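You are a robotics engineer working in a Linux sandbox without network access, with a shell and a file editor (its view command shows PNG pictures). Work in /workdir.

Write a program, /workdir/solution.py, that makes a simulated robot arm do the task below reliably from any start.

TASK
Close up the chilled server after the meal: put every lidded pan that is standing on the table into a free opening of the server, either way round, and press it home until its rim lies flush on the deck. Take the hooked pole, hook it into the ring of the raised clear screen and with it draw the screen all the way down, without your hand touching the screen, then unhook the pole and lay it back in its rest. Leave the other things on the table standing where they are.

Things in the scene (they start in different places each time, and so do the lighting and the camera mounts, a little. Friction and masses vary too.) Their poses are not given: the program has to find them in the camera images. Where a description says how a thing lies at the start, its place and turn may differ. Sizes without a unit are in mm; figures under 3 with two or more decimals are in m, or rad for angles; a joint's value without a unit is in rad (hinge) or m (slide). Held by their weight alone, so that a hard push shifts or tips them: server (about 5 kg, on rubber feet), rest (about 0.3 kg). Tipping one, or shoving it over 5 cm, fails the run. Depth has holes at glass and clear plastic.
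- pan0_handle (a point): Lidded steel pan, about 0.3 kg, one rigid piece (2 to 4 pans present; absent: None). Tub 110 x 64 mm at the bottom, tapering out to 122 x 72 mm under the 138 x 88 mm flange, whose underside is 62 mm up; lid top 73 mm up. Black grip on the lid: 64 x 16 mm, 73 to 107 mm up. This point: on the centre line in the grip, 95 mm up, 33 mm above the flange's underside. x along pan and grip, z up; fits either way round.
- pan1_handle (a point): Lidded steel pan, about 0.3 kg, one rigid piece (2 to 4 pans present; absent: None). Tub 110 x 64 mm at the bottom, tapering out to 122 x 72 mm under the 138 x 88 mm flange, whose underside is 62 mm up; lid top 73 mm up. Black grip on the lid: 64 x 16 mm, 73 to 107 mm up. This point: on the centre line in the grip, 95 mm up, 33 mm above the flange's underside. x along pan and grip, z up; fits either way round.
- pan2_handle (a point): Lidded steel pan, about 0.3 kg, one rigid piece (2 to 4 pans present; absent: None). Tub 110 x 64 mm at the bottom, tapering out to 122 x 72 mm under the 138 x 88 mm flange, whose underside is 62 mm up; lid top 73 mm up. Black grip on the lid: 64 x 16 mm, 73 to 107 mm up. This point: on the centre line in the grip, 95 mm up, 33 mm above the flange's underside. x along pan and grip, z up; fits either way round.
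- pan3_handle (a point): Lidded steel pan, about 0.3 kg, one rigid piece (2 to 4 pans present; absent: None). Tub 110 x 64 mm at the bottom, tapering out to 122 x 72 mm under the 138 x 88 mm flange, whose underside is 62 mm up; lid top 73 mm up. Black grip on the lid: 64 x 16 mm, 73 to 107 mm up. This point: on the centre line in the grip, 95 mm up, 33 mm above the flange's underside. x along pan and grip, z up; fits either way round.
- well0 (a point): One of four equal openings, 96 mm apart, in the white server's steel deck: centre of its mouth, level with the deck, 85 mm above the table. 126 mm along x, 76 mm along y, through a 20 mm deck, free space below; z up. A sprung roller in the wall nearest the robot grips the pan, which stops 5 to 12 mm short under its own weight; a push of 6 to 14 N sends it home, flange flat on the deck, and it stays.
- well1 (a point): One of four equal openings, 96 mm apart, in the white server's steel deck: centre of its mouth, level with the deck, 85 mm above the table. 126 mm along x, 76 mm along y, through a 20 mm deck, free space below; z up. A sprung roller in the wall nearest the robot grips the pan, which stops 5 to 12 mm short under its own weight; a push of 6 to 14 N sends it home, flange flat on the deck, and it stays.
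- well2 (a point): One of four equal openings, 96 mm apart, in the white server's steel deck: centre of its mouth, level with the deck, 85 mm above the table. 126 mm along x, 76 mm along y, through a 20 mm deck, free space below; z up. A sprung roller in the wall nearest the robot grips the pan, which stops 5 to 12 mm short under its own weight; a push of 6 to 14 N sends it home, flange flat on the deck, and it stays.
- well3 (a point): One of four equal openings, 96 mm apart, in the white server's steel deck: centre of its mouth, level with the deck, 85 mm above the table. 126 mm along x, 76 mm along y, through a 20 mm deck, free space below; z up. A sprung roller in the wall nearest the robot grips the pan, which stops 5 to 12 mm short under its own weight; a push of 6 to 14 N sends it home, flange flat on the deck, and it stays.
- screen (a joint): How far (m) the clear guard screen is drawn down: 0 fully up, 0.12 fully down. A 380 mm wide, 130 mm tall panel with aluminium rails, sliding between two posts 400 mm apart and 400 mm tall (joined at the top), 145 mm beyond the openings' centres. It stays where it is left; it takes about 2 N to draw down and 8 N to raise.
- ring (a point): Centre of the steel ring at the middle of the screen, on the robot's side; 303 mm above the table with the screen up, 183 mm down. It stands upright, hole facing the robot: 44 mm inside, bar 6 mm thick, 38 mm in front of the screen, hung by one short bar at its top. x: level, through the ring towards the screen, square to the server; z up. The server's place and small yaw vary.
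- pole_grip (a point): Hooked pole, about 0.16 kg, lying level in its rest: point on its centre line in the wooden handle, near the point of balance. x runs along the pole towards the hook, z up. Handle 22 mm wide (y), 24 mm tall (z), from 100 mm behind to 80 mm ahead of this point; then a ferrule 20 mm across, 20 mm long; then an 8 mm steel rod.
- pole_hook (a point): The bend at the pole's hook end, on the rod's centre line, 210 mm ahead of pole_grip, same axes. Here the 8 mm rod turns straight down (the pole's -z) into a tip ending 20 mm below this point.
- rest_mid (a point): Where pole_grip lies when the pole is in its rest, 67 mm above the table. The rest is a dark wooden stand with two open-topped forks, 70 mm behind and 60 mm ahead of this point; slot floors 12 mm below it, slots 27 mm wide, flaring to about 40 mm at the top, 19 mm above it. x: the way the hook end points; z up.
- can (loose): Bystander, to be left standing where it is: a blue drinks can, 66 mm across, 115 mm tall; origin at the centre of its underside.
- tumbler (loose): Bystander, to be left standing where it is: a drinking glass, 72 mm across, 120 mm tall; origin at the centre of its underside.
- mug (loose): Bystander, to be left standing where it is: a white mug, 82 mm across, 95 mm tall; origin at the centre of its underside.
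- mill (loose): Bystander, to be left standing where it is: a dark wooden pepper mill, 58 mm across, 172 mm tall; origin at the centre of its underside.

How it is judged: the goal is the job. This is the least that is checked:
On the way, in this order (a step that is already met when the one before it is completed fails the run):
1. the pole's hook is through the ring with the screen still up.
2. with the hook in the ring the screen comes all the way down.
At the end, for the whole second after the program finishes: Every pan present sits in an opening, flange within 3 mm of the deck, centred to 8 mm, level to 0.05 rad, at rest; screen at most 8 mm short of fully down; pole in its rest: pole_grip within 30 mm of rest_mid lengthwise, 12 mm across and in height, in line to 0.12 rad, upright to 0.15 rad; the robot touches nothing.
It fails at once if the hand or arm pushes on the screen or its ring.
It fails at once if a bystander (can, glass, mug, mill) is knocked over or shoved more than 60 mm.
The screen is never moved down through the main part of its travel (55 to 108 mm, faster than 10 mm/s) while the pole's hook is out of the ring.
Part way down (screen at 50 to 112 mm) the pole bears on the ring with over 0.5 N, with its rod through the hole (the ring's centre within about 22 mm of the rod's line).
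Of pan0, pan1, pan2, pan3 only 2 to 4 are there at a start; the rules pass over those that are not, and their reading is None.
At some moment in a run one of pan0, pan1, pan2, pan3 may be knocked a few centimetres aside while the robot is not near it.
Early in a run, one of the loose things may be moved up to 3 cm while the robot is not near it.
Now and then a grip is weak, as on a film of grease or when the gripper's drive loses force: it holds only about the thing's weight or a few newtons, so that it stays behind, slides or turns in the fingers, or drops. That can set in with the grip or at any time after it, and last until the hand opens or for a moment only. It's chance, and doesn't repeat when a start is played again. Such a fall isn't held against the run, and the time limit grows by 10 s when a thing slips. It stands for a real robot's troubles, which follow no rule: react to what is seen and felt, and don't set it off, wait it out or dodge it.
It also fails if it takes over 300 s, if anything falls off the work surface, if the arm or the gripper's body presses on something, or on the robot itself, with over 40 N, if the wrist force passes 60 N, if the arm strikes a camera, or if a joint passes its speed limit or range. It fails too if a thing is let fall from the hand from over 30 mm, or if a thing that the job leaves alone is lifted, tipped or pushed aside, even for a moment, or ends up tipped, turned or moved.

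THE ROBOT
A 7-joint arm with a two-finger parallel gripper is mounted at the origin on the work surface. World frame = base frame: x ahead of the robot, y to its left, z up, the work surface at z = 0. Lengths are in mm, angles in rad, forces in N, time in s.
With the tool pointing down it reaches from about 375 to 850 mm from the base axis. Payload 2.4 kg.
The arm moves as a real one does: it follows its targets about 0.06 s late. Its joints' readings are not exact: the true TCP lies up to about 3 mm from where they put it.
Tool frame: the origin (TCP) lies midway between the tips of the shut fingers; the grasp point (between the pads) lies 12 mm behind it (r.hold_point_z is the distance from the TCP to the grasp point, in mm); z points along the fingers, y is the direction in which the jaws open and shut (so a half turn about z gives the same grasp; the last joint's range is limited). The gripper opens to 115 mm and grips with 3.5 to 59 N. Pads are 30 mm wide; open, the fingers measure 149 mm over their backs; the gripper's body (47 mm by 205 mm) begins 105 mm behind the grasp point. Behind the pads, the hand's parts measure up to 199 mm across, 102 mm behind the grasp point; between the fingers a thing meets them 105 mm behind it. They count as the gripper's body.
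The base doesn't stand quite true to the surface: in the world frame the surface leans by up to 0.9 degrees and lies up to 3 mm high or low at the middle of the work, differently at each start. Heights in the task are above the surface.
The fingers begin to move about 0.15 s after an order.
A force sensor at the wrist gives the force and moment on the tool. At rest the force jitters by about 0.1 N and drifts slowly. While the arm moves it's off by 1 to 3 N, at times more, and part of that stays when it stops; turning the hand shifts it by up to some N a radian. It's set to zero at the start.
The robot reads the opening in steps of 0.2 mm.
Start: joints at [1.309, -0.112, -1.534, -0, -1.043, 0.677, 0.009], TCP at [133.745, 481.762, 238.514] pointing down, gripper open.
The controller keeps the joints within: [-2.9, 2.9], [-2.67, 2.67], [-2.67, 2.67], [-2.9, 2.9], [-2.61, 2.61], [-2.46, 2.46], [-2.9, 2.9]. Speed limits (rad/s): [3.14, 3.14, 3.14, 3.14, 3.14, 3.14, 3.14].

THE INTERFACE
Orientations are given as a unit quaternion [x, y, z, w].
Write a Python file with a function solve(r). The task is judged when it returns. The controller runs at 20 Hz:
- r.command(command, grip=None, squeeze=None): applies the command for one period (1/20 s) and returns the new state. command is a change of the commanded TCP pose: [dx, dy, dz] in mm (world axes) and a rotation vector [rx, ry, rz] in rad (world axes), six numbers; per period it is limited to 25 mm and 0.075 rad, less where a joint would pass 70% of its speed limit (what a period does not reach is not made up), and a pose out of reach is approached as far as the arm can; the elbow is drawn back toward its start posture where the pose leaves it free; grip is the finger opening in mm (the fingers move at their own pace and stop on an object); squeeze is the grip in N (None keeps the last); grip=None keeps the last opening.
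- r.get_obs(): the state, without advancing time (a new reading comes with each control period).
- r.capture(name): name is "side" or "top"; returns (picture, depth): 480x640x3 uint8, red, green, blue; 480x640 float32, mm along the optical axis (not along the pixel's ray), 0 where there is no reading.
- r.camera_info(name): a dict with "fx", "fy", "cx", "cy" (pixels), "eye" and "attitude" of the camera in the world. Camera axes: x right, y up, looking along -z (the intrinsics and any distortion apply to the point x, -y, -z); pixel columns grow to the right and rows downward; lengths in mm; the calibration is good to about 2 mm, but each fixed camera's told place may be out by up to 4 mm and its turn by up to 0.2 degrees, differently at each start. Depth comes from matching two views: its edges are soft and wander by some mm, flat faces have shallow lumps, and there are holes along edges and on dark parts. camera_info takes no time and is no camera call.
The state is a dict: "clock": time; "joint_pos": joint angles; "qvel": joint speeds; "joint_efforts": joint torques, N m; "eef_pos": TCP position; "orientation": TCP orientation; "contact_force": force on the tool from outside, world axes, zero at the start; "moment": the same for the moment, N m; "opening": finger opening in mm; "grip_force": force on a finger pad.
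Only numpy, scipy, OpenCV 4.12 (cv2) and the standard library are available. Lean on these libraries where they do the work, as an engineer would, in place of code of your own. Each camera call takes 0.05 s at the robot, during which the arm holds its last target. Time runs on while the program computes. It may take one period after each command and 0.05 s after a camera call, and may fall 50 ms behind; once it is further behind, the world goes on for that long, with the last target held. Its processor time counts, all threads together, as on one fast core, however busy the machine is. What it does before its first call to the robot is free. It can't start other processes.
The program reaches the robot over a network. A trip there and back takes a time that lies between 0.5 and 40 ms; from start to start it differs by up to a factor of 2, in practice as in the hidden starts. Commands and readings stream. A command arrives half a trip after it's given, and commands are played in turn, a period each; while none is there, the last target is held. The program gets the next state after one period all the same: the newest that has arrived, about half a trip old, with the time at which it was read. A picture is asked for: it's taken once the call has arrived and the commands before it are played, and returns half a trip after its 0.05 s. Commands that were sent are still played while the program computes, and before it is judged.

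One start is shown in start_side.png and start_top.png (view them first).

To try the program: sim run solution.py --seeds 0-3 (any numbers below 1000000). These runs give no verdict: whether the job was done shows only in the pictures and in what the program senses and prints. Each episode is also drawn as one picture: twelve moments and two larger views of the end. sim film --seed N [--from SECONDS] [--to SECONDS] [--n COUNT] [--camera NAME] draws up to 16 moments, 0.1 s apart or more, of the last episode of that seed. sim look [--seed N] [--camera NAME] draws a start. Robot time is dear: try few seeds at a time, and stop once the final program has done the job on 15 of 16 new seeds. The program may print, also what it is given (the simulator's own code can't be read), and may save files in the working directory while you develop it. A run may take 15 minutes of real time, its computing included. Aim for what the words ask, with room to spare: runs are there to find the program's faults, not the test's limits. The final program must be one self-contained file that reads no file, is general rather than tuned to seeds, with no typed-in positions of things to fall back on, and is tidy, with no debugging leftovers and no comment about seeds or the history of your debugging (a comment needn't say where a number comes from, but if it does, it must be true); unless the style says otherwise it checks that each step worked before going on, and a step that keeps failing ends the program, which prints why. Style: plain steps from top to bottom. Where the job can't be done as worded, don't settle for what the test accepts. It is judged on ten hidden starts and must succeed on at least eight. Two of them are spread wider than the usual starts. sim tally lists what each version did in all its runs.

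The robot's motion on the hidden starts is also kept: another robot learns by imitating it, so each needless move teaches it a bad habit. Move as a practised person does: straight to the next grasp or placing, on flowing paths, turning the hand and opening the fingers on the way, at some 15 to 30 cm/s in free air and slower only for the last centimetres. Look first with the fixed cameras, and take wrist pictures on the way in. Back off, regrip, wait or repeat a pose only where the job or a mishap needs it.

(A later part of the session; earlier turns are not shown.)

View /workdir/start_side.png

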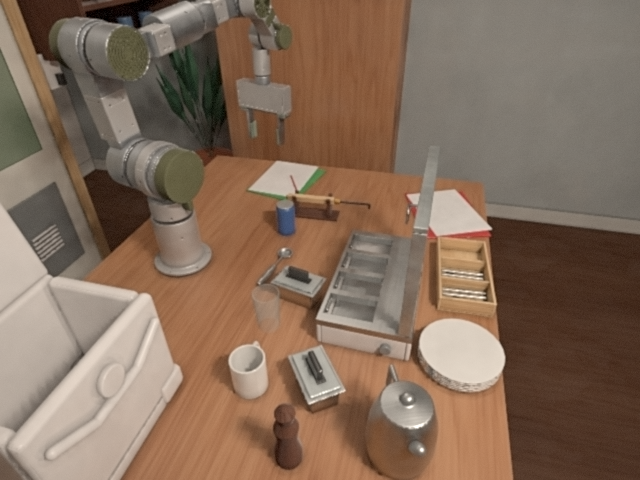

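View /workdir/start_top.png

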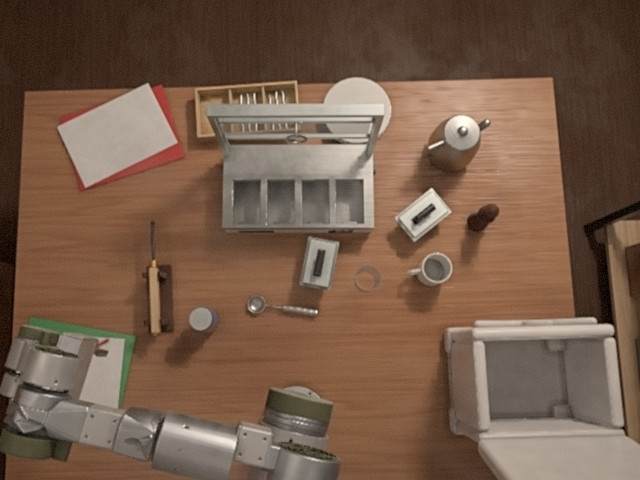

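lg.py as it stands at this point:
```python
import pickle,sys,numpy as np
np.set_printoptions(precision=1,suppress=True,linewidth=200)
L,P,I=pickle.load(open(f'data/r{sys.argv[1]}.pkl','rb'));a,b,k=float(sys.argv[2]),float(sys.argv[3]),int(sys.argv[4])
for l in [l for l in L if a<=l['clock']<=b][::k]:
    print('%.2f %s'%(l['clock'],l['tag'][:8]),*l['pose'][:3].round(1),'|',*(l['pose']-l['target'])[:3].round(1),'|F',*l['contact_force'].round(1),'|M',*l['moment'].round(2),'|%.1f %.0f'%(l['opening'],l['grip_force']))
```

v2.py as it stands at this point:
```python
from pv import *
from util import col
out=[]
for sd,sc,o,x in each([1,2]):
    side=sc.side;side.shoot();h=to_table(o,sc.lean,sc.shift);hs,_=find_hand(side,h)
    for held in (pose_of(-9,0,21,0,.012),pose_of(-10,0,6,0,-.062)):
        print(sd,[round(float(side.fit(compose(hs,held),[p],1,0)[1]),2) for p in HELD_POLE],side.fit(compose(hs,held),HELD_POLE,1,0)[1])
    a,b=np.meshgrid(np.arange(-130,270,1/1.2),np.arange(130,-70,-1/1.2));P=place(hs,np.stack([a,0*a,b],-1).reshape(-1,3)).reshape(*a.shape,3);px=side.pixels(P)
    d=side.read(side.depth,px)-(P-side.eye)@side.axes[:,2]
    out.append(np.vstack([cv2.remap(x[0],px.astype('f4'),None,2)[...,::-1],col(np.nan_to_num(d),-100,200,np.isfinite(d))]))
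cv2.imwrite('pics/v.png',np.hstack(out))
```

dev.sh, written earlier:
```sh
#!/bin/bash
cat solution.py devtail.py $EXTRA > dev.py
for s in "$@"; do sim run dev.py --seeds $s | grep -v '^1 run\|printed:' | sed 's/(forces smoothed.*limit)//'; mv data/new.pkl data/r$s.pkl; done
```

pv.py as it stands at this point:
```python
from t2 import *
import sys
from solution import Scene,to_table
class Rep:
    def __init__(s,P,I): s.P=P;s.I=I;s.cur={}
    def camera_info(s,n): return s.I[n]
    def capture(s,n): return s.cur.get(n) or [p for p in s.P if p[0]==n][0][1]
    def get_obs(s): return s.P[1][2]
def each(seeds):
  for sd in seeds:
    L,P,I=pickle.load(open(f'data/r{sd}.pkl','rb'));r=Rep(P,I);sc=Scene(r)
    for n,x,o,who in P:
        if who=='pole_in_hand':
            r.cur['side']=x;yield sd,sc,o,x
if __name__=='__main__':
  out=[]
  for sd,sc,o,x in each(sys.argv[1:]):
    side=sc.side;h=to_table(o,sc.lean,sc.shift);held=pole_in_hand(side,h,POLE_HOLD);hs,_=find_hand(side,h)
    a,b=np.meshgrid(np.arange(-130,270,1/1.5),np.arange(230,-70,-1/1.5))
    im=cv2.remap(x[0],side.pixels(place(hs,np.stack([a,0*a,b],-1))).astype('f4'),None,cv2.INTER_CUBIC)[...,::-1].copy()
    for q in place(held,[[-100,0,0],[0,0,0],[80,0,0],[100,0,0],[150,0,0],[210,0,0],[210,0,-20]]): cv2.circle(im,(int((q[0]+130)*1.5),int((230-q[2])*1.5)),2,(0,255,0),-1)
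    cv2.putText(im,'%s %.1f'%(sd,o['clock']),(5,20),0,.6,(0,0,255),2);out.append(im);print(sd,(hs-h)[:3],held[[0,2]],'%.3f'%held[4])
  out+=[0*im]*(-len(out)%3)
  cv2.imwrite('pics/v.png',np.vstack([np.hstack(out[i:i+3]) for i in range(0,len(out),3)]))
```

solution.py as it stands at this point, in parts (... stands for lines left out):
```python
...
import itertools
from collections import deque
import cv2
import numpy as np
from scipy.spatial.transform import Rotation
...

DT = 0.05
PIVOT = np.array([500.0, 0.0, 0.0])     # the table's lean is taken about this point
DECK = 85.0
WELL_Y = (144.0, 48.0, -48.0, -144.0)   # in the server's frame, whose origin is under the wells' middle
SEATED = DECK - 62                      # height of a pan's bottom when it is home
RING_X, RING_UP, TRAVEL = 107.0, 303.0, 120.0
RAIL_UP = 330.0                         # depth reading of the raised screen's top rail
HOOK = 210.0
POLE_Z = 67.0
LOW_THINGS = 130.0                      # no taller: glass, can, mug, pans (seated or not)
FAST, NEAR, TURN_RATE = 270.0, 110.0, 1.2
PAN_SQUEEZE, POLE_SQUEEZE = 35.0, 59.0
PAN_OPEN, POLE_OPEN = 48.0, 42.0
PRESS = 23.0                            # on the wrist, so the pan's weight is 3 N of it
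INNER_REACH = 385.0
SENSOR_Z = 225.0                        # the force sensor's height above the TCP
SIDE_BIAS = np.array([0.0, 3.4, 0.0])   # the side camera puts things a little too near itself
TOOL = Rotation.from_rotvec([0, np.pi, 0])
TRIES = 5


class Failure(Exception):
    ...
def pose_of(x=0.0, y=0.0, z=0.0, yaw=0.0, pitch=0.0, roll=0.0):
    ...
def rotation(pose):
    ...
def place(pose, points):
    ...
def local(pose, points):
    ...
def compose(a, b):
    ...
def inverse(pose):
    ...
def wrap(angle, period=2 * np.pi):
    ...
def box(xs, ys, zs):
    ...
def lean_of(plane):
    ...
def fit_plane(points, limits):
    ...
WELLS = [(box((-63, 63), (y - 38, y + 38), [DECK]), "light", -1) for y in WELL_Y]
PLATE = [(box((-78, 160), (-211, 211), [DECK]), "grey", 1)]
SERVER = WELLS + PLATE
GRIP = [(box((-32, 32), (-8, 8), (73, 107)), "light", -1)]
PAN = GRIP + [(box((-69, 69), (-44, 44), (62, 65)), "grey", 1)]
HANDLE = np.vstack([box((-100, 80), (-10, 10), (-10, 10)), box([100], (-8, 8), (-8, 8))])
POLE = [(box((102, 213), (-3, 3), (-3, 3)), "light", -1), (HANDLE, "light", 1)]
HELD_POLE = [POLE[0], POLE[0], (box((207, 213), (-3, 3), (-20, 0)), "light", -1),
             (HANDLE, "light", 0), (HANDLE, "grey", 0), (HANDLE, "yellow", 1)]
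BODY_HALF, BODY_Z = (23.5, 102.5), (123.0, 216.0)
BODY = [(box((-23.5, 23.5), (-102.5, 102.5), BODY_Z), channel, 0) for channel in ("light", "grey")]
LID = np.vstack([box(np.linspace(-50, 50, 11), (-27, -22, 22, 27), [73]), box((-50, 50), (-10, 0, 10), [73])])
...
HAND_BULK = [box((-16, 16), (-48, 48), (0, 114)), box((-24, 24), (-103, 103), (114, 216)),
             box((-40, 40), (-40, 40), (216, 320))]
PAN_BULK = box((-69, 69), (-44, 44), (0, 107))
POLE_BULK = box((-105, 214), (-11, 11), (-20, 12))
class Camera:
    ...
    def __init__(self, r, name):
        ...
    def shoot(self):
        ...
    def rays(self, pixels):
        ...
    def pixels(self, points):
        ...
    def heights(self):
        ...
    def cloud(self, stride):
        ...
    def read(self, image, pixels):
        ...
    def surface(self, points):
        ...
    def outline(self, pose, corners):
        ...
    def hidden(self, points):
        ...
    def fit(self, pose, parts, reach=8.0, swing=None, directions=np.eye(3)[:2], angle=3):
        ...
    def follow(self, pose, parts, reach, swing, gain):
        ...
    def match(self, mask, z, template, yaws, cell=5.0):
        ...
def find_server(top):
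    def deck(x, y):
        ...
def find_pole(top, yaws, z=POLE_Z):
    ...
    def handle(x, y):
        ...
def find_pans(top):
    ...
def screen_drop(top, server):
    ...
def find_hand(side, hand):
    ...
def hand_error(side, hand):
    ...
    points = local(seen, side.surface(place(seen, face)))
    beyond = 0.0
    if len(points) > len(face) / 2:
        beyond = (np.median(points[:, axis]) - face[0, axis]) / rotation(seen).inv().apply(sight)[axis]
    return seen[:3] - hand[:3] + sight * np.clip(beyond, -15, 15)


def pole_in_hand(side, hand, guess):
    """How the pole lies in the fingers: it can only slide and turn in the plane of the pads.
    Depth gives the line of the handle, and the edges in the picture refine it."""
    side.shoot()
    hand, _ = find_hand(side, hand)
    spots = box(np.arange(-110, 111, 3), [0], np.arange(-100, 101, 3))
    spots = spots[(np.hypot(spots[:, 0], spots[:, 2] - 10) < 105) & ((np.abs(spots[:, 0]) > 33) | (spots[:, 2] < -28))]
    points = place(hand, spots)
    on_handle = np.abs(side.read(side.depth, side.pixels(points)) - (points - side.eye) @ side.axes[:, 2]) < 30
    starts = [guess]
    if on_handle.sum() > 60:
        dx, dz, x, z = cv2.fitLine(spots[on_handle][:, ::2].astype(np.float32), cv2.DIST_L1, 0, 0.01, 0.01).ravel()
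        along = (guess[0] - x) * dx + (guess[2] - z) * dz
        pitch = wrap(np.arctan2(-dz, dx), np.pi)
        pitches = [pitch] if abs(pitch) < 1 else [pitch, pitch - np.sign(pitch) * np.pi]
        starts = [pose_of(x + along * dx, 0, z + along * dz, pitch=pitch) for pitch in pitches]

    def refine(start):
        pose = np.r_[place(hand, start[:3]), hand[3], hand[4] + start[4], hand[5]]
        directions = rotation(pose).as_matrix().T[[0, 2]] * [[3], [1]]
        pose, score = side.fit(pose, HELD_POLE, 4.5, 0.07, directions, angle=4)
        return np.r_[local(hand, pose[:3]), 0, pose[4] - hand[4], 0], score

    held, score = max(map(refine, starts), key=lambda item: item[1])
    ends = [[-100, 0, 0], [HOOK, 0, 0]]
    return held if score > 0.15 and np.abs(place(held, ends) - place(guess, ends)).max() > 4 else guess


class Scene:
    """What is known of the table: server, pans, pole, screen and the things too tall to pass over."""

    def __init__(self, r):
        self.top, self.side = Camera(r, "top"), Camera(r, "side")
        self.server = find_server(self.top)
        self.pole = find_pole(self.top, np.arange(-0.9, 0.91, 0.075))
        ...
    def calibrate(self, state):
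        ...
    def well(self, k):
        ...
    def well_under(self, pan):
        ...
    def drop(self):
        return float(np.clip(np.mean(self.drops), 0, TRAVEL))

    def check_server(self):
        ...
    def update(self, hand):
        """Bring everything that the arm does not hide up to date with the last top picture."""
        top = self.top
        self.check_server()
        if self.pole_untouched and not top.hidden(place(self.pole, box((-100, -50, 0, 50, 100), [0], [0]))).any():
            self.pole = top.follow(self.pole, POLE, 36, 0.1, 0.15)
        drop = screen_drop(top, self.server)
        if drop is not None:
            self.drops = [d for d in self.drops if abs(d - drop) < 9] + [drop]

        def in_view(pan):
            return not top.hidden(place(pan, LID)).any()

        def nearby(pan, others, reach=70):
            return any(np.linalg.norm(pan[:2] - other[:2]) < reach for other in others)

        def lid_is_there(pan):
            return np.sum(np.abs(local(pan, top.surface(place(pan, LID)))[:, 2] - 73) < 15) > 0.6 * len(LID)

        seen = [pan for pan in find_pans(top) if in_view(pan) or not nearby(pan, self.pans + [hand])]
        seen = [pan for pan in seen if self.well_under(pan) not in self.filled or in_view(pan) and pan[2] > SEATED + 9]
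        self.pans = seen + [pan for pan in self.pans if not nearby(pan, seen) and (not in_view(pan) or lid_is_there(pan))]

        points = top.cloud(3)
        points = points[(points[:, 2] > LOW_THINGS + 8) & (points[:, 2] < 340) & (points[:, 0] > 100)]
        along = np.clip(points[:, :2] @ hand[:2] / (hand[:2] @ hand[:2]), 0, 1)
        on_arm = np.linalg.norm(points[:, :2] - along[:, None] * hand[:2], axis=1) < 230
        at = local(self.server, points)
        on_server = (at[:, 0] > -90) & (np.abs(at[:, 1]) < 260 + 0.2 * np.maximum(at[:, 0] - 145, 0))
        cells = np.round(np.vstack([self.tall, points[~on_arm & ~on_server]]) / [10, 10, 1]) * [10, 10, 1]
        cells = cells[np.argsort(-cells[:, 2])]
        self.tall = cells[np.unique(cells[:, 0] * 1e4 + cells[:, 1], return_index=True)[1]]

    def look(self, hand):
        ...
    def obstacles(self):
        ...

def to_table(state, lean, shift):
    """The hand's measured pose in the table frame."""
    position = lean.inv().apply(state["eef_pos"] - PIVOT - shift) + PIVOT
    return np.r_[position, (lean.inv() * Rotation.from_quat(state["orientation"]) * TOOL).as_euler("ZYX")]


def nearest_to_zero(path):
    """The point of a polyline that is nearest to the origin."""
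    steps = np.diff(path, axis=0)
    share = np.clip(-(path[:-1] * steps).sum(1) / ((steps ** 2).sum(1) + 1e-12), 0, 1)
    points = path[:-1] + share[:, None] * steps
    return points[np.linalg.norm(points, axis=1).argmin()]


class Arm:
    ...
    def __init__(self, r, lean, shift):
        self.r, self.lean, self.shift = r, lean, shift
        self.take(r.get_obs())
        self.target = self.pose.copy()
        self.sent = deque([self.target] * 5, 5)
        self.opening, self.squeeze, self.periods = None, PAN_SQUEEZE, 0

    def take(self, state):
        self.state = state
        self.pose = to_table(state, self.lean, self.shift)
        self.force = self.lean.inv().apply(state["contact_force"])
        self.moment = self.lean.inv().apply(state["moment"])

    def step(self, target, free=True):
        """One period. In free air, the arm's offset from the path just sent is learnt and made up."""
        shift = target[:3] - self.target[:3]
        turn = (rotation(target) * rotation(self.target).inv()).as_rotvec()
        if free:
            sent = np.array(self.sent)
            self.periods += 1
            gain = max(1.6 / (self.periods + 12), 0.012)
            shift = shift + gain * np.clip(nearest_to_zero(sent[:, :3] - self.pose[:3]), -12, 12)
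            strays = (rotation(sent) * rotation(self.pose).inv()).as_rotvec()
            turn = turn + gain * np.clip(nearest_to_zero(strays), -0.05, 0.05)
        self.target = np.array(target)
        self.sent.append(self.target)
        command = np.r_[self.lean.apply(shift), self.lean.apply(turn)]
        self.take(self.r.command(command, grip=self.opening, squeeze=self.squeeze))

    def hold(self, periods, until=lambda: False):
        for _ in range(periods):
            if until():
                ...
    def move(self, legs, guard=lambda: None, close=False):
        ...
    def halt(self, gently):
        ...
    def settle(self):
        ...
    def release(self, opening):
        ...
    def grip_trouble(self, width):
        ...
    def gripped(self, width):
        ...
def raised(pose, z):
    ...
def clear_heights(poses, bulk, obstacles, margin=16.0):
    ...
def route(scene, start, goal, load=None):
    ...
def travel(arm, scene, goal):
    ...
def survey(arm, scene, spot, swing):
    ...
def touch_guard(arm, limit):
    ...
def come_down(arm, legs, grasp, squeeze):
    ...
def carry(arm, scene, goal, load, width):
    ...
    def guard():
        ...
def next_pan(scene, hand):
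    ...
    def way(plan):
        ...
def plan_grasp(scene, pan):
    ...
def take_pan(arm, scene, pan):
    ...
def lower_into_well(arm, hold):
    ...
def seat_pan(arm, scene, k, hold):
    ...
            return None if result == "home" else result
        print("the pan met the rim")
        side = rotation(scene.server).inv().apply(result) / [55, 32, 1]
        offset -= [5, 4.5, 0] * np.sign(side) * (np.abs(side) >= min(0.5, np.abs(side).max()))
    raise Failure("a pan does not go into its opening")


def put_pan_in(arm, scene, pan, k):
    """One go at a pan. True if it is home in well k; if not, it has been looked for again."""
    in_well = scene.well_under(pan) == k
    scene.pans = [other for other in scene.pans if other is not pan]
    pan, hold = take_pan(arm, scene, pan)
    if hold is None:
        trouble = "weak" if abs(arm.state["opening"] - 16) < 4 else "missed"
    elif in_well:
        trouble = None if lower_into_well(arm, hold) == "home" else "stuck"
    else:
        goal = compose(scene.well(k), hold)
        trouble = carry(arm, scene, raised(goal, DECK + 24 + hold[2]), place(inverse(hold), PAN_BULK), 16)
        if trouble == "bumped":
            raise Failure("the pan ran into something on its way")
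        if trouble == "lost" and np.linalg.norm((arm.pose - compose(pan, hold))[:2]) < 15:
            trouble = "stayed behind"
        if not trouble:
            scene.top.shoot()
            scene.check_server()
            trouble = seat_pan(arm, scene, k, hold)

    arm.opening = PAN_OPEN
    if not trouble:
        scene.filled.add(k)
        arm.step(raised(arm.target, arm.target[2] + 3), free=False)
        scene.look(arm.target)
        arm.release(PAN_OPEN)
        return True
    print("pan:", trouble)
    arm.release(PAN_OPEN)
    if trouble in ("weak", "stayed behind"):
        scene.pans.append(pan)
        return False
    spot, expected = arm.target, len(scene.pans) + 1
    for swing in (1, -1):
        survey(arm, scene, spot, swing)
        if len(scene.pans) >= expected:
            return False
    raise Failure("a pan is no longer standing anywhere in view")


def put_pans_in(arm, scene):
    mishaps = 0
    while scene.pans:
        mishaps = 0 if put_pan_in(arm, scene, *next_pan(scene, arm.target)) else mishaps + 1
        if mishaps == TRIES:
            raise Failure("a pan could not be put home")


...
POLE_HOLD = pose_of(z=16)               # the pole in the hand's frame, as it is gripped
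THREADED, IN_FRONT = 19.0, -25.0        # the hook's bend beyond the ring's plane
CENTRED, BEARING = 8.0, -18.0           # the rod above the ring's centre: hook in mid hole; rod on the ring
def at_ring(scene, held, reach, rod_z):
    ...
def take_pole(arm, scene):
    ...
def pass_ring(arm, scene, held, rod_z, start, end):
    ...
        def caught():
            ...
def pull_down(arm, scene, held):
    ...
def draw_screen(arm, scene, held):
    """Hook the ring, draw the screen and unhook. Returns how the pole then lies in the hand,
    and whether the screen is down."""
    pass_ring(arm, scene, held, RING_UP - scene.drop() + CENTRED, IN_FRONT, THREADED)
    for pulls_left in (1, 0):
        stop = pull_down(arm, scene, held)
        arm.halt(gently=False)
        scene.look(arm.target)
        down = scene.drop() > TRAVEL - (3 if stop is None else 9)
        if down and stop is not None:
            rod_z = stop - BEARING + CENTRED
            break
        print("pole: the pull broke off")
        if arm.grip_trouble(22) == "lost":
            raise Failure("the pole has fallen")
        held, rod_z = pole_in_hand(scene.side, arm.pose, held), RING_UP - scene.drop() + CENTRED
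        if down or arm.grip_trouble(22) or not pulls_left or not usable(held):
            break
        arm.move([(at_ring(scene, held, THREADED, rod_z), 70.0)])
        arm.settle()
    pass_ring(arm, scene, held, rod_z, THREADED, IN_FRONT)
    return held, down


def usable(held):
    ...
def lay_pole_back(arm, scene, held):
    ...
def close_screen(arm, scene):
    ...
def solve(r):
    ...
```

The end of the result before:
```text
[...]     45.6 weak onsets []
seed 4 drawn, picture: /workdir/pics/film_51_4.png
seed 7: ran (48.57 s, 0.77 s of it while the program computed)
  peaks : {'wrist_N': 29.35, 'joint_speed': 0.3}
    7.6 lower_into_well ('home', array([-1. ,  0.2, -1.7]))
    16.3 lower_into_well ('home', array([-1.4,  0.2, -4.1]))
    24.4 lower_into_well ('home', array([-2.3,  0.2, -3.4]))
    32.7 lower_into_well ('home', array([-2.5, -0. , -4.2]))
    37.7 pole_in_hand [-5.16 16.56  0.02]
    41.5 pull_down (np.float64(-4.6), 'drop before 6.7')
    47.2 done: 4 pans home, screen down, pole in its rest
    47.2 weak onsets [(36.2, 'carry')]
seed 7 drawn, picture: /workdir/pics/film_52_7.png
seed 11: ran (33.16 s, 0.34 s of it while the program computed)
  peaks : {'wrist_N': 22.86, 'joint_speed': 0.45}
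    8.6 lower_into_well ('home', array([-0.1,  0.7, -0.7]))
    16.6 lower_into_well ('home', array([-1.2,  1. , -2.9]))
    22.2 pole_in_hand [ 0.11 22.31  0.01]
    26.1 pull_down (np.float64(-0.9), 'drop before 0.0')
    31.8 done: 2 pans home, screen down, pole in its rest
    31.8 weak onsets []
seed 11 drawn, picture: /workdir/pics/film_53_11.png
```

```bash
cd /workdir; python3 - <<'E'
s=open('solution.py').read()
a=s.index('def pole_in_hand');b=s.index('class Scene')
s=s[:a]+'''def pole_in_hand(side, hand, guess):
    """How the pole lies in the fingers: it can only slide and turn in the plane of the pads.
    Depth gives the line of the handle, and the edges in the picture refine it."""
    side.shoot()
    hand, _ = find_hand(side, hand)
    handle = box(np.r_[-95:-34:6, 35:96:6], [0], (-8, -4, 0, 4, 8))

    def support(helds):
        spots = handle @ rotation(helds).as_matrix().transpose(0, 2, 1) + helds[:, None, :3]
        points = place(hand, spots)
        behind = side.read(side.depth, side.pixels(points)) - (points - side.eye) @ side.axes[:, 2]
        on_fingers = (np.abs(spots[..., 0]) < 25) & (spots[..., 2] > -15)
        return np.where(on_fingers, 0.4, np.abs(behind - 5) < 22).mean(1)

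    def refine(start):
        pose = np.r_[place(hand, start[:3]), hand[3], hand[4] + start[4], hand[5]]
        directions = rotation(pose).as_matrix().T[[0, 2]] * [[3], [1]]
        pose, score = side.fit(pose, HELD_POLE, 4.5, 0.07, directions, angle=4)
        held = np.r_[local(hand, pose[:3]), 0, pose[4] - hand[4], 0]
        return held, score + 0.5 * support(held[None])[0]

    lines = np.array([pose_of(guess[0], 0, z, pitch=pitch) for z in range(-4, 37, 4) for pitch in np.arange(-1.7, 1.71, 0.05)])
    line = lines[support(lines).argmax()]
    starts = [guess, line] + [line - pose_of(pitch=np.pi * np.sign(line[4]))] * int(abs(line[4]) > 1.2)
    held, score = max(map(refine, starts), key=lambda item: item[1])
    ends = [[-100, 0, 0], [HOOK, 0, 0]]
    return held if score > 0.3 and np.abs(place(held, ends) - place(guess, ends)).max() > 4 else guess


'''+s[b:]
open('solution.py','w').write(s)
E
python3 pv.py 1 2 3 4 7 11; ./dev.sh 19 33 12 26 9 28 13 21
```

```text
1 [-0.7  0.7  2.2] [-2.1 20.9] 0.012
1 [-0.5  1.5  3. ] [-2.1 21.7] 0.008
2 [2.3 0.8 0.5] [-9.  21.6] 0.012
2 [4.2 2.3 2.8] [-15.1  20. ] 0.028
3 [1.8 1.9 3.7] [-4.5 19.3] 0.006
4 [-1.8 -0.4  0. ] [ 0. 16.] 0.000
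7 [0.2 0.5 1.1] [-4.5 16.9] 0.018
11 [-0.9 -0.7 -0.8] [ 1.  21.7] 0.001
seed 19: ran (35.18 s, 0.33 s of it while the program computed)
  peaks : {'wrist_N': 35.92, 'joint_speed': 0.46}
    9.5 lower_into_well ('home', array([  0.3,   0.6, -11.3]))
    19.1 lower_into_well ('home', array([ 1.5, -0.6, -3. ]))
    24.7 pole_in_hand [-5.26 22.2  -0.03]
    28.2 pull_down (np.float64(6.4), 'drop before 0.0')
    33.8 done: 2 pans home, screen down, pole in its rest
    33.8 weak onsets []
seed 19 drawn, picture: /workdir/pics/film_54_19.png
seed 33: ran (31.59 s, 0.59 s of it while the program computed)
  peaks : {'wrist_N': 29.5, 'joint_speed': 0.32}
    7.5 lower_into_well ('home', array([-1.6,  1.3,  3.3]))
    14.9 lower_into_well ('home', array([-3.2,  1.2, -0.4]))
    22.4 lower_into_well ('home', array([-2.2,  0.8, -2.5]))
    25.0 pan: missed
    30.2 stopped: a pan is no longer standing anywhere in view
    30.2 weak onsets []
seed 33 drawn, picture: /workdir/pics/film_55_33.png
seed 12: ran (53.12 s, 0.82 s of it while the program computed)
  peaks : {'wrist_N': 28.87, 'joint_speed': 0.38}
    8.0 lower_into_well ('home', array([-1.9,  1.5, -1.8]))
    15.4 lower_into_well ('home', array([-0.6,  0.7, -2.6]))
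    18.2 a pan has been moved
    20.9 pan: weak
    28.3 lower_into_well ('home', array([-0.2, -0.1, -3.5]))
    36.1 lower_into_well ('home', array([-4.6, -0.2, -3.9]))
    41.8 pole_in_hand [-4.5  18.1   0.03]
    45.6 pull_down (np.float64(-8.9), 'drop before 19.3')
    51.7 done: 4 pans home, screen down, pole in its rest
    51.7 weak onsets [(20.2, 'carry')]
seed 12 drawn, picture: /workdir/pics/film_56_12.png
seed 26: ran (49.25 s, 0.53 s of it while the program computed)
  peaks : {'wrist_N': 28.47, 'joint_speed': 0.41}
    7.5 lower_into_well (array([-55.45,  -6.4 ,   0.  ]), array([ 2.9,  2.5, 55.2]))
    7.5 the pan met the rim
    9.8 lower_into_well ('home', array([5.4, 1.7, 1.6]))
    17.5 lower_into_well ('home', array([-1.9,  0.6,  4.6]))
    25.6 lower_into_well ('home', array([-1.3,  0.3, -3.5]))
    33.8 lower_into_well ('home', array([-0.8,  0.5, -4.2]))
    38.7 pole_in_hand [-3.42 20.14  0.01]
    42.3 pull_down (np.float64(-3.8), 'drop before 22.1')
    47.9 done: 4 pans home, screen down, pole in its rest
    47.9 weak onsets []
seed 26 drawn, picture: /workdir/pics/film_57_26.png
seed 9: ran (40.39 s, 0.31 s of it while the program computed)
  peaks : {'wrist_N': 24.85, 'joint_speed': 0.53}
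    7.7 lower_into_well ('home', array([ 5.9, -0.3,  3.5]))
    15.9 lower_into_well ('home', array([ 4. , -0.3, -2. ]))
    23.3 lower_into_well ('home', array([ 1.3, -0.5, -3.1]))
    29.3 pole_in_hand [-5.15 19.96  0.01]
    32.9 pull_down (np.float64(-1.8), 'drop before 19.3')
    39.0 done: 3 pans home, screen down, pole in its rest
    39.0 weak onsets []
seed 9 drawn, picture: /workdir/pics/film_58_9.png
seed 28: ran (48.01 s, 0.71 s of it while the program computed)
  peaks : {'wrist_N': 22.42, 'joint_speed': 0.56}
    7.4 lower_into_well ('home', array([0.6, 1.2, 3.1]))
    14.2 lower_into_well ('home', array([ 0.6, -0. , -0.2]))
    21.5 lower_into_well ('home', array([-0.2, -0.1, -1.4]))
    29.7 lower_into_well ('home', array([ 2.7, -0.1, -3.2]))
    36.0 pole_in_hand [ 0. 16.  0.]
    40.0 pull_down (np.float64(-6.2), 'drop before 0.0')
    46.5 done: 4 pans home, screen down, pole in its rest
    46.5 weak onsets []
seed 28 drawn, picture: /workdir/pics/film_59_28.png
seed 13: ran (49.38 s, 0.57 s of it while the program computed)
  peaks : {'wrist_N': 24.97, 'joint_speed': 0.53}
    8.1 lower_into_well ('home', array([ 3.5, -1.1,  1.9]))
    16.8 lower_into_well ('home', array([ 1.6, -1. , -4. ]))
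    24.0 lower_into_well ('home', array([ 0.3, -0.8, -2.2]))
    32.2 lower_into_well ('home', array([ 0.4, -0.6, -4.1]))
    38.0 pole_in_hand [-8.19 23.41  0.02]
    41.9 pull_down (np.float64(-2.4), 'drop before 0.0')
    48.0 done: 4 pans home, screen down, pole in its rest
    48.0 weak onsets []
seed 13 drawn, picture: /workdir/pics/film_60_13.png
seed 21: ran (55.22 s, 0.84 s of it while the program computed)
  peaks : {'wrist_N': 28.34, 'joint_speed': 0.48}
    5.1 pan: weak
    10.5 lower_into_well (array([-15.51,  24.15,   0.  ]), array([ 2.8,  0.8, 54.6]))
    10.5 the pan met the rim
    12.8 lower_into_well ('home', array([ 5.7, -3.7,  1.5]))
    17.2 pan: stayed behind
    23.6 lower_into_well ('home', array([-1.6, -0.3, -2.1]))
    31.0 lower_into_well ('home', array([ 2. , -0.5, -2.6]))
    38.7 lower_into_well ('home', array([-4.4, -0.1, -4.2]))
    44.3 pole_in_hand [-7.99 20.94  0.01]
    47.9 pull_down (np.float64(-2.9), 'drop before 19.2')
    53.9 done: 4 pans home, screen down, pole in its rest
    53.9 weak onsets [(4.3, 'carry'), (17.1, 'carry')]
seed 21 drawn, picture: /workdir/pics/film_61_21.png
```

```bash
cd /workdir; cat > an.py <<'E'
from pv import *
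for sd in sys.argv[1:]:
    L,P,I=pickle.load(open(f'data/r{sd}.pkl','rb'));o=[]
    for i,(a,l) in enumerate(zip(L,L[1:])):
        if a['opening']>24 and l['opening']<=24 and l['grip']==0: o.append('G'+str((l['pose']-l['target'])[:3]))
        if l['tag'].startswith('lower') and a['target'][2]>=168>l['target'][2]: o.append('W'+str((l['pose']-l['target'])[:2]))
    D=[l for l in L if l['tag']=='pull_down'];t=''
    if D:
        z=np.array([l['pose'][2] for l in D]);m=-np.array([l['moment'][1] for l in D]);m-=m[0];i=np.argmax(m>.15);t='lead %.0f travel %.0f load %.2f peak %.2f'%(z[0]-z[i],z[i]-z[-1],np.median(m[i:]),m[i:-4].max())
    print(sd,' '.join(o).replace('  ',' ').replace('[ ','['),t)
E
python3 an.py 3 4 7 11 19 33 12 26 9 28 13 21; python3 lg.py 19 8.3 10 2; python3 lg.py 26 2.3 4 2
cat > v2.py <<'E'
from pv import *
L,P,I=pickle.load(open('data/r33.pkl','rb'));r=Rep(P,I);sc=Scene(r)
for n,x,o,w in P:
    if n=='top':
        r.cur['top']=x;sc.top.shoot();pans=find_pans(sc.top);print(o['clock'],[(p[[0,1,2,4,5]],round(float(sc.top.fit(p,GRIP,2)[1]),2),round(float(sc.top.fit(p,PAN[1:],2)[1]),2)) for p in pans])
E
python3 v2.py
```

```text
3 G[-0.5 3.2 2.3] W[-0.1 2. ] G[0.1 1. -0.1] W[0.2 0.5] G[-0.3 0. -1.8] W[0.1 0.3] G[-0.6 -0. -2.5] lead 25 travel 123 load 0.36 peak 0.45
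4 G[-0.7 3.5 1.7] W[0.4 1.2] G[-0.2 0.9 -1.6] W[0.2 1.1] G[-0.2 0.4 -1.9] W[0.1 0.6] G[-0.  0.1 -3.2] W[-0.2 0.9] G[-0.7 -0.2 -3. ] lead 18 travel 108 load 0.39 peak 0.47
7 G[-0.6 0.9 -1.8] W[0. -0.3] G[-0.7 -0.3 -3.2] W[-0.  0.1] G[-0.3 -0.6 -2.7] W[0.3 -0.1] G[-0.6 -0.4 -3.8] W[0.6 -0.3] G[0.1 -0.6 -3.4] lead 25 travel 116 load 0.39 peak 0.48
11 G[-1.2 0.2 -2. ] W[-0.  0.7] G[-0.8 0.4 -2.5] W[0.3 0.7] G[-0.2 -0. -3.3] lead 25 travel 119 load 0.39 peak 0.46
19 G[0.6 0.8 -1.2] W[-0.1 0.5] G[0.5 0.1 -1.9] W[0.1 -0.1] G[-0.1 -0.4 -3. ] lead 19 travel 114 load 0.39 peak 0.47
33 G[-0.8 3.  2.6] W[-0.3 1.6] G[-0.3 1.1 -0.1] W[-0.2 1.1] G[-0.4 0.9 -2.2] W[-0.1 0.8] G[-0.3 2. -2.2] 
12 G[-0.6 1.1 -2. ] W[-0.2 1.3] G[-0.1 0.8 -2.2] W[-0.2 0.6] G[0.1 0.6 -2.6] G[-0.  0.2 -1.8] W[0.7 -0.5] G[0.1 0.3 -3.4] W[0.3 0.4] G[-0.6 -0.6 -3.4] lead 29 travel 103 load 0.41 peak 0.45
26 G[-0.2 3.4 1.6] W[0.2 2.2] W[-0.3 1.7] G[-0.1 1.4 -1. ] W[-0.3 0.5] G[0.2 1. -2.1] W[0.4 0.2] G[-0.2 0.6 -3.5] W[0.3 0.6] G[-0.4 -0.2 -2.9] lead 21 travel 104 load 0.46 peak 0.47
9 G[-1.4 3.8 2. ] W[-0.1 1.2] G[0.4 1.4 -0.9] W[0.2 1.1] G[0.1 0.6 -2.2] W[0.2 1. ] G[-0.4 -0.6 -2.5] lead 18 travel 107 load 0.41 peak 0.47
28 G[0.1 2.5 2.9] W[0.1 1.8] G[0.1 1. -0.5] W[0.5 0.6] G[0.3 0. -1.2] W[0. -0.3] G[-0.3 0.1 -2.8] W[0.3 0.2] G[-0.4 -0.2 -3.3] lead 27 travel 121 load 0.43 peak 0.49
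13 G[-0.5 3.8 1.8] W[0. 0.8] G[-0.6 0.4 -1.9] W[0.5 0.6] G[-0.1 -0.2 -1.8] W[0.1 0.2] G[0. -0.3 -3.2] W[-0.1 0.7] G[-0.2 -0.7 -3.2] lead 22 travel 123 load 0.36 peak 0.45
21 G[-0.3 3.8 1.9] G[-0.1 1.3 1.3] W[0.2 0.7] W[-0.2 0.7] G[0.  0.5 -1.5] G[0.9 1. -1.3] W[0.2 0.4] G[0.2 0.4 -1.7] W[0.1 0.3] G[0.1 -0.1 -3.2] W[0.1 0.8] G[-0.8 -0.2 -3.4] lead 18 travel 108 load 0.34 peak 0.45
8.33 lower_in 513.8 13.4 148.1 | 0.8 0.3 8.1 |F -0.1 -0.3 -3.6 |M -0.07 -0.14 0.0 |15.9 35
8.43 lower_in 512.7 13.2 138.6 | -0.3 0.2 7.1 |F 0.8 -0.1 -3.6 |M -0.08 -0.22 0.01 |15.9 35
8.53 lower_in 513.2 13.4 130.3 | 0.2 0.3 7.3 |F 1.3 -0.3 -3.5 |M -0.06 -0.26 0.01 |15.9 35
8.63 lower_in 513.4 13.5 122.0 | 0.4 0.4 7.5 |F 1.4 -0.0 -2.5 |M -0.07 -0.27 0.03 |15.9 35
8.73 lower_in 513.3 13.6 113.9 | 0.3 0.5 2.9 |F 1.5 -0.6 -0.5 |M -0.07 -0.37 0.1 |15.9 35
8.83 lower_in 513.3 13.7 109.1 | 0.3 0.6 1.4 |F 0.2 -0.2 3.3 |M -0.08 -0.03 0.1 |15.9 35
8.93 lower_in 513.8 13.6 107.4 | 0.8 0.6 2.6 |F 0.9 -0.1 3.4 |M -0.08 -0.19 0.11 |15.9 35
9.03 lower_in 514.2 13.7 104.4 | 1.2 0.6 2.2 |F -0.1 0.2 6.7 |M -0.1 -0.04 0.09 |15.9 35
9.13 lower_in 513.7 13.7 101.8 | 0.7 0.6 2.0 |F -0.1 0.6 6.3 |M -0.07 -0.01 0.09 |15.9 35
9.23 lower_in 513.4 13.7 99.3 | 0.4 0.6 1.9 |F -0.3 0.7 6.7 |M -0.05 0.03 0.09 |15.9 35
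9.33 lower_in 513.4 13.7 96.9 | 0.4 0.6 1.9 |F -0.3 0.7 6.4 |M -0.06 0.03 0.09 |15.9 35
9.43 lower_in 513.3 13.7 94.8 | 0.3 0.6 1.8 |F -2.2 0.9 17.3 |M -0.26 0.57 0.08 |15.9 44
9.53 lower_in 513.4 13.7 94.7 | 0.4 0.6 2.2 |F -3.7 0.9 22.3 |M -0.26 0.89 0.08 |15.9 44
9.70 hold 513.4 13.7 94.7 | 0.4 0.6 -0.8 |F -3.8 0.9 22.9 |M -0.24 0.91 0.08 |15.9 44
9.80 hold 513.6 14.8 94.7 | 0.6 1.7 -0.8 |F -2.9 11.4 23.2 |M 2.22 0.75 -0.03 |23.4 11
9.90 travel 513.9 17.1 94.8 | 0.9 4.0 -0.9 |F -2.6 18.5 24.9 |M 3.86 0.78 -0.05 |35.2 12
10.00 travel 514.3 22.1 95.1 | 1.3 9.1 -3.9 |F -2.6 25.6 26.4 |M 5.4 0.7 -0.09 |45.4 13
2.33 travel 379.2 137.1 179.4 | -15.4 32.5 12.4 |F 0.9 -0.2 0.2 |M -0.03 0.0 -0.01 |48.0 0
2.42 travel 390.1 113.0 173.0 | -14.8 32.3 12.7 |F 0.8 -0.6 -0.4 |M -0.04 0.02 -0.01 |48.0 0
2.52 travel 400.4 89.0 166.1 | -13.5 29.6 13.1 |F 0.1 0.5 -1.3 |M -0.08 0.0 0.01 |48.0 0
2.62 travel 410.0 66.4 158.8 | -9.9 21.5 12.5 |F 1.2 -1.6 -0.3 |M -0.14 -0.03 -0.0 |48.0 0
2.73 travel 416.5 49.7 151.0 | -5.8 10.9 9.3 |F 0.4 -1.1 -0.9 |M -0.17 0.0 0.0 |48.0 0
2.83 travel 419.9 41.9 145.1 | -2.9 4.1 5.0 |F 0.1 -0.6 -1.1 |M -0.1 0.0 0.0 |48.0 0
3.00 come_dow 421.1 41.5 142.4 | -1.7 3.7 2.6 |F -0.1 -0.2 -0.5 |M -0.06 0.0 -0.01 |48.0 0
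3.10 come_dow 422.0 42.0 142.2 | -0.8 4.3 4.6 |F -0.5 -0.1 -0.2 |M -0.05 0.06 0.0 |48.0 0
3.20 come_dow 423.1 42.0 141.4 | 0.3 4.2 11.1 |F -0.1 0.4 0.1 |M -0.03 -0.01 -0.0 |48.0 0
3.30 come_dow 423.9 42.0 135.5 | 1.1 4.3 17.4 |F 0.6 0.2 -0.3 |M -0.04 0.02 -0.0 |48.0 0
3.40 come_dow 422.9 42.1 123.3 | 0.1 4.3 18.4 |F 0.5 -0.0 -0.8 |M -0.04 0.03 0.0 |48.0 0
3.50 come_dow 421.7 42.0 108.7 | -1.1 4.3 14.6 |F 0.0 -0.4 -1.5 |M -0.05 0.03 -0.0 |48.0 0
3.60 come_dow 421.1 41.6 96.4 | -1.7 3.8 9.4 |F -0.4 0.2 -1.5 |M -0.04 0.03 -0.0 |48.0 0
3.70 come_dow 421.4 41.3 88.7 | -1.4 3.6 4.9 |F -0.3 0.3 -1.3 |M -0.04 0.02 -0.0 |43.0 0
3.80 come_dow 422.0 41.2 85.1 | -0.9 3.5 2.1 |F -0.1 0.1 -0.5 |M -0.04 0.03 -0.0 |31.5 0
0.0667 [(array([ 619.9, -244.9,    0. ,    0. ,    0. ]), 0.91, 0.57), (array([ 384.6, -209.6,    0. ,    0. ,    0. ]), 0.91, 0.57), (array([367.3, 204.1,   0. ,   0. ,   0. ]), 0.86, 0.53)]
3.5917 [(array([ 620. , -244.8,    0. ,    0. ,    0. ]), 0.91, 0.58), (array([ 384.8, -209.7,    0. ,    0. ,    0. ]), 0.9, 0.55)]
5.9167 [(array([ 619.3, -244.9,    0. ,    0. ,    0. ]), 0.92, 0.56), (array([ 384.4, -209.8,    0. ,    0. ,    0. ]), 0.92, 0.55)]
7.65 [(array([ 619.1, -245.1,    0. ,    0. ,    0. ]), 0.91, 0.57), (array([ 384.2, -209.4,    0. ,    0. ,    0. ]), 0.92, 0.55)]
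10.8583 [(array([532.1,  46.7,  21.9,   0. ,   0. ]), 0.84, 0.05)]
13.2833 [(array([ 384.5, -209.7,    0. ,    0. ,    0. ]), 0.91, 0.56)]
15.0667 [(array([ 384.6, -209.8,    0. ,    0. ,    0. ]), 0.92, 0.57)]
17.875 [(array([531.1,  46.5,  23.7,   0. ,   0. ]), 0.87, 0.06), (array([536.3, -48.4,  19.8,   0. ,   0. ]), 0.86, 0.04)]
20.75 [(array([532.4,  45.9,  22.5,   0. ,   0. ]), 0.79, 0.05), (array([535.6, -48.4,  23.9,   0. ,   0. ]), 0.88, 0.04)]
22.575 [(array([531.7,  42.1,  24.6,   0. ,   0. ]), 0.73, 0.04), (array([535.6, -48.7,  21.9,   0. ,   0. ]), 0.9, 0.05)]
24.9333 []
27.3583 [(array([535.7, -47.7,  20.8,   0. ,   0. ]), 0.85, 0.06), (array([526.1, 139.6,  22.3,   0. ,   0. ]), 0.93, 0.09), (array([530.8,  43. ,  20.5,   0. ,   0. ]), 0.91, 0.07)]
30.1833 [(array([531.2,  42. ,  21.2,   0. ,   0. ]), 0.87, 0.06), (array([535.7, -48.9,  22.4,   0. ,   0. ]), 0.87, 0.05), (array([526.2, 139.4,  24.2,   0. ,   0. ]), 0.9, 0.07)]
```

```bash
cd /workdir; python3 lg.py 33 22 25.2 8; cat > v2.py <<'E'
from pv import *
np.set_printoptions(precision=2)
L,P,I=pickle.load(open('data/r33.pkl','rb'));r=Rep(P,I);sc=Scene(r);print(sc.server)
for n,x,o,w in P:
    if n=='top' and o['clock']>17:
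        r.cur['top']=x;sc.top.shoot();pans=find_pans(sc.top);print(o['clock'],[(p[:4],sc.well_under(p),sc.top.hidden(place(p,LID)).sum()) for p in pans])
E
python3 v2.py
```

```text
22.00 lower_in 528.9 142.0 118.2 | -0.6 0.7 5.6 |F -1.4 -0.4 1.5 |M -0.08 0.35 0.09 |15.9 35
22.40 lower_in 527.7 142.1 103.6 | -1.3 0.8 2.0 |F -7.4 -1.1 19.7 |M -0.36 1.71 0.18 |15.9 35
22.88 travel 532.6 143.5 102.3 | 3.9 2.2 -3.2 |F -1.7 -0.8 -0.2 |M -0.11 0.18 0.0 |41.5 0
23.27 travel 528.7 136.4 136.3 | -1.0 26.2 -18.3 |F 0.4 0.5 0.4 |M 0.08 -0.03 -0.0 |48.0 0
23.68 travel 535.2 52.8 167.5 | 3.5 9.9 2.9 |F 0.4 -1.0 -0.5 |M -0.16 -0.01 -0.0 |48.0 0
24.25 come_dow 529.5 42.9 160.7 | -2.2 0.8 11.6 |F -1.1 -0.4 0.5 |M -0.06 0.07 -0.0 |48.0 0
24.65 come_dow 529.5 42.8 112.6 | -2.3 0.8 3.1 |F 0.4 -0.3 -1.1 |M -0.05 -0.01 -0.0 |47.1 0
25.13 hold 531.5 43.6 105.6 | -0.2 1.5 -2.0 |F -0.7 3.9 0.9 |M 0.97 0.16 0.48 |20.7 30
[532.    93.4    0.     0.05   0.     0.  ]
17.875 [(array([531.07,  46.46,  23.74,   3.14]), 2, np.int64(0)), (array([536.28, -48.4 ,  19.81,  -3.12]), 3, np.int64(0))]
20.75 [(array([532.39,  45.88,  22.54,   3.06]), 2, np.int64(6)), (array([535.58, -48.44,  23.93,  -3.12]), 3, np.int64(0))]
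22.575 [(array([531.74,  42.08,  24.58,   2.98]), None, np.int64(12)), (array([535.63, -48.72,  21.86,  -3.1 ]), 3, np.int64(0))]
24.9333 []
27.3583 [(array([535.67, -47.72,  20.78,  -3.11]), 3, np.int64(0)), (array([526.12, 139.58,  22.29,  -3.13]), 1, np.int64(0)), (array([530.76,  43.  ,  20.54,  -3.08]), 2, np.int64(0))]
30.1833 [(array([531.2 ,  41.98,  21.25,  -3.11]), 2, np.int64(0)), (array([535.69, -48.9 ,  22.36,  -3.11]), 3, np.int64(0)), (array([526.22, 139.43,  24.23,  -3.12]), 1, np.int64(0))]
```

```bash
cd /workdir; python3 - <<'E'
s=open('solution.py').read()
def rep(a,b):
    global s
    assert s.count(a)==1,a
    s=s.replace(a,b)
a=s.index('def nearest_to_zero');b=s.index('class Arm');s=s[:a]+s[b:]
a=s.index('    def step(');b=s.index('    def hold(')
s=s[:a]+'''    def step(self, target, free=True):
        """One period. In free air, an offset along axes that have been still for a while is made up."""
        change = target - self.target
        if free:
            moved = np.abs(self.sent[-1] - self.sent[0])
            still = np.repeat([moved[:2].max() < 2, moved[:3].max() < 5, moved[3:].max() < 0.01], [2, 1, 3])
            change = change + 0.06 * still * np.clip(self.sent[-2] - self.pose, -MADE_UP, MADE_UP)
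        turn = (rotation(self.target + change) * rotation(self.target).inv()).as_rotvec()
        self.target = np.array(target)
        self.sent.append(self.target)
        command = np.r_[self.lean.apply(change[:3]), self.lean.apply(turn)]
        self.take(self.r.command(command, grip=self.opening, squeeze=self.squeeze))

'''+s[b:]
rep('''        self.target = self.pose.copy()
''','''        # Until it first moves, the arm hangs some millimetres under its commanded pose.
        tool = Rotation.from_euler("Z", (lean * rotation(self.pose)).as_euler("ZYX")[0]) * TOOL
        self.target = to_table({"eef_pos": HOME, "orientation": tool.as_quat()}, lean, shift)
        if np.linalg.norm((self.target - self.pose)[:3]) > 15:
            self.target = self.pose
''')
rep("self.opening, self.squeeze, self.periods = None, PAN_SQUEEZE, 0","self.opening, self.squeeze = None, PAN_SQUEEZE")
rep("INNER_REACH = 385.0\n","HOME = np.array([133.745, 481.762, 238.514])   # the TCP's commanded place at the start\nINNER_REACH = 385.0\nMADE_UP = np.array([8, 8, 8, 0.05, 0.05, 0.05])\n")
rep("RAIL_UP = 330.0","RAIL_UP = 328.0")
rep("np.clip(np.mean(self.drops), 0, TRAVEL)","np.clip(np.mean(self.drops), 2, TRAVEL)")
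rep("down = scene.drop() > TRAVEL - (3 if stop is None else 9)","down = scene.drop() > TRAVEL - (3 if stop is None else 10)")
rep('''        seen = [pan for pan in seen if self.well_under(pan) not in self.filled or in_view(pan) and pan[2] > SEATED + 9]
''','''        seated = [self.well(k) for k in self.filled]
        seen = [pan for pan in seen if not nearby(pan, seated, 45) or in_view(pan) and pan[2] > SEATED + 9]
''')
rep('''    pan, hold = take_pan(arm, scene, pan)
    if hold is None''','''    pan, hold = take_pan(arm, scene, raised(scene.well(k), pan[2]) if in_well else pan)
    if hold is None''')
rep('''        arm.step(raised(arm.target, arm.target[2] + 3), free=False)
''','''        on_lid = compose(arm.pose, inverse(hold))[2] < SEATED - 7
        arm.step(raised(arm.target, arm.target[2] + (9 if on_lid else 3)), free=False)
''')
open('solution.py','w').write(s)
E
cat > f_drop.py <<'E'
FS={'n':0,'t':None}
def names(f):
    o=[]
    while f: o.append(f.f_code.co_name);f=f.f_back
    return o
import itertools as _i
def FAULT(r,grip,sq,f):
    n=names(f);o=r.get_obs()
    if grip and grip>0: FS['t']=None;FS['c']=0
    if 'carry' in n and 'put_pan_in' in n:
        FS['c']=FS.get('c',0)+1
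        if FS['n']<2 and FS['c']==(22,30)[FS['n']]: FS['n']+=1;FS['t']=o['clock'];print('INJECT',o['eef_pos'])
    if FS['t'] is not None:
        if o['clock']-FS['t']<.25: return 22.,sq
    return grip,sq
E
EXTRA=f_drop.py ./dev.sh 5 8 15 20; python3 an.py 5 8 15 20
```

```text
seed 5: ran (11.77 s, 0.22 s of it while the program computed)
  peaks : {'wrist_N': 6.55, 'joint_speed': 0.34}
    4.7 INJECT [385.37 242.94 243.23]
    5.1 INJECT [457.53 166.51 255.88]
    5.4 pan: lost
    10.5 stopped: a pan is no longer standing anywhere in view
    10.5 weak onsets []
seed 5 drawn, picture: /workdir/pics/film_62_5.png
seed 8: ran (12.23 s, 0.22 s of it while the program computed)
  peaks : {'wrist_N': 5.48, 'joint_speed': 0.24}
    5.4 INJECT [453.14 -60.7  241.57]
    5.8 INJECT [553.48 -91.08 244.52]
    6.1 pan: lost
    10.9 stopped: a pan is no longer standing anywhere in view
    10.9 weak onsets []
seed 8 drawn, picture: /workdir/pics/film_63_8.png
seed 15: ran (12.18 s, 0.26 s of it while the program computed)
  peaks : {'wrist_N': 6.06, 'joint_speed': 0.35}
    5.2 INJECT [447.94  -3.08 237.28]
    5.6 INJECT [488.22 -26.61 244.31]
    5.9 pan: lost
    10.8 stopped: a pan is no longer standing anywhere in view
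    10.8 weak onsets []
seed 15 drawn, picture: /workdir/pics/film_64_15.png
seed 20: ran (11.72 s, 0.35 s of it while the program computed)
  peaks : {'wrist_N': 5.68, 'joint_speed': 0.27}
    4.6 INJECT [402.29 183.96 238.49]
    5.0 INJECT [474.37 108.52 251.02]
    5.3 pan: lost
    10.4 stopped: a pan is no longer standing anywhere in view
    10.4 weak onsets []
seed 20 drawn, picture: /workdir/pics/film_65_20.png
5 G[0.4 0.6 1.7] 
8 G[0.4 0.6 1.1] 
15 G[-0.  1.1 0. ] 
20 G[0.7 -0.1 1.4]
```

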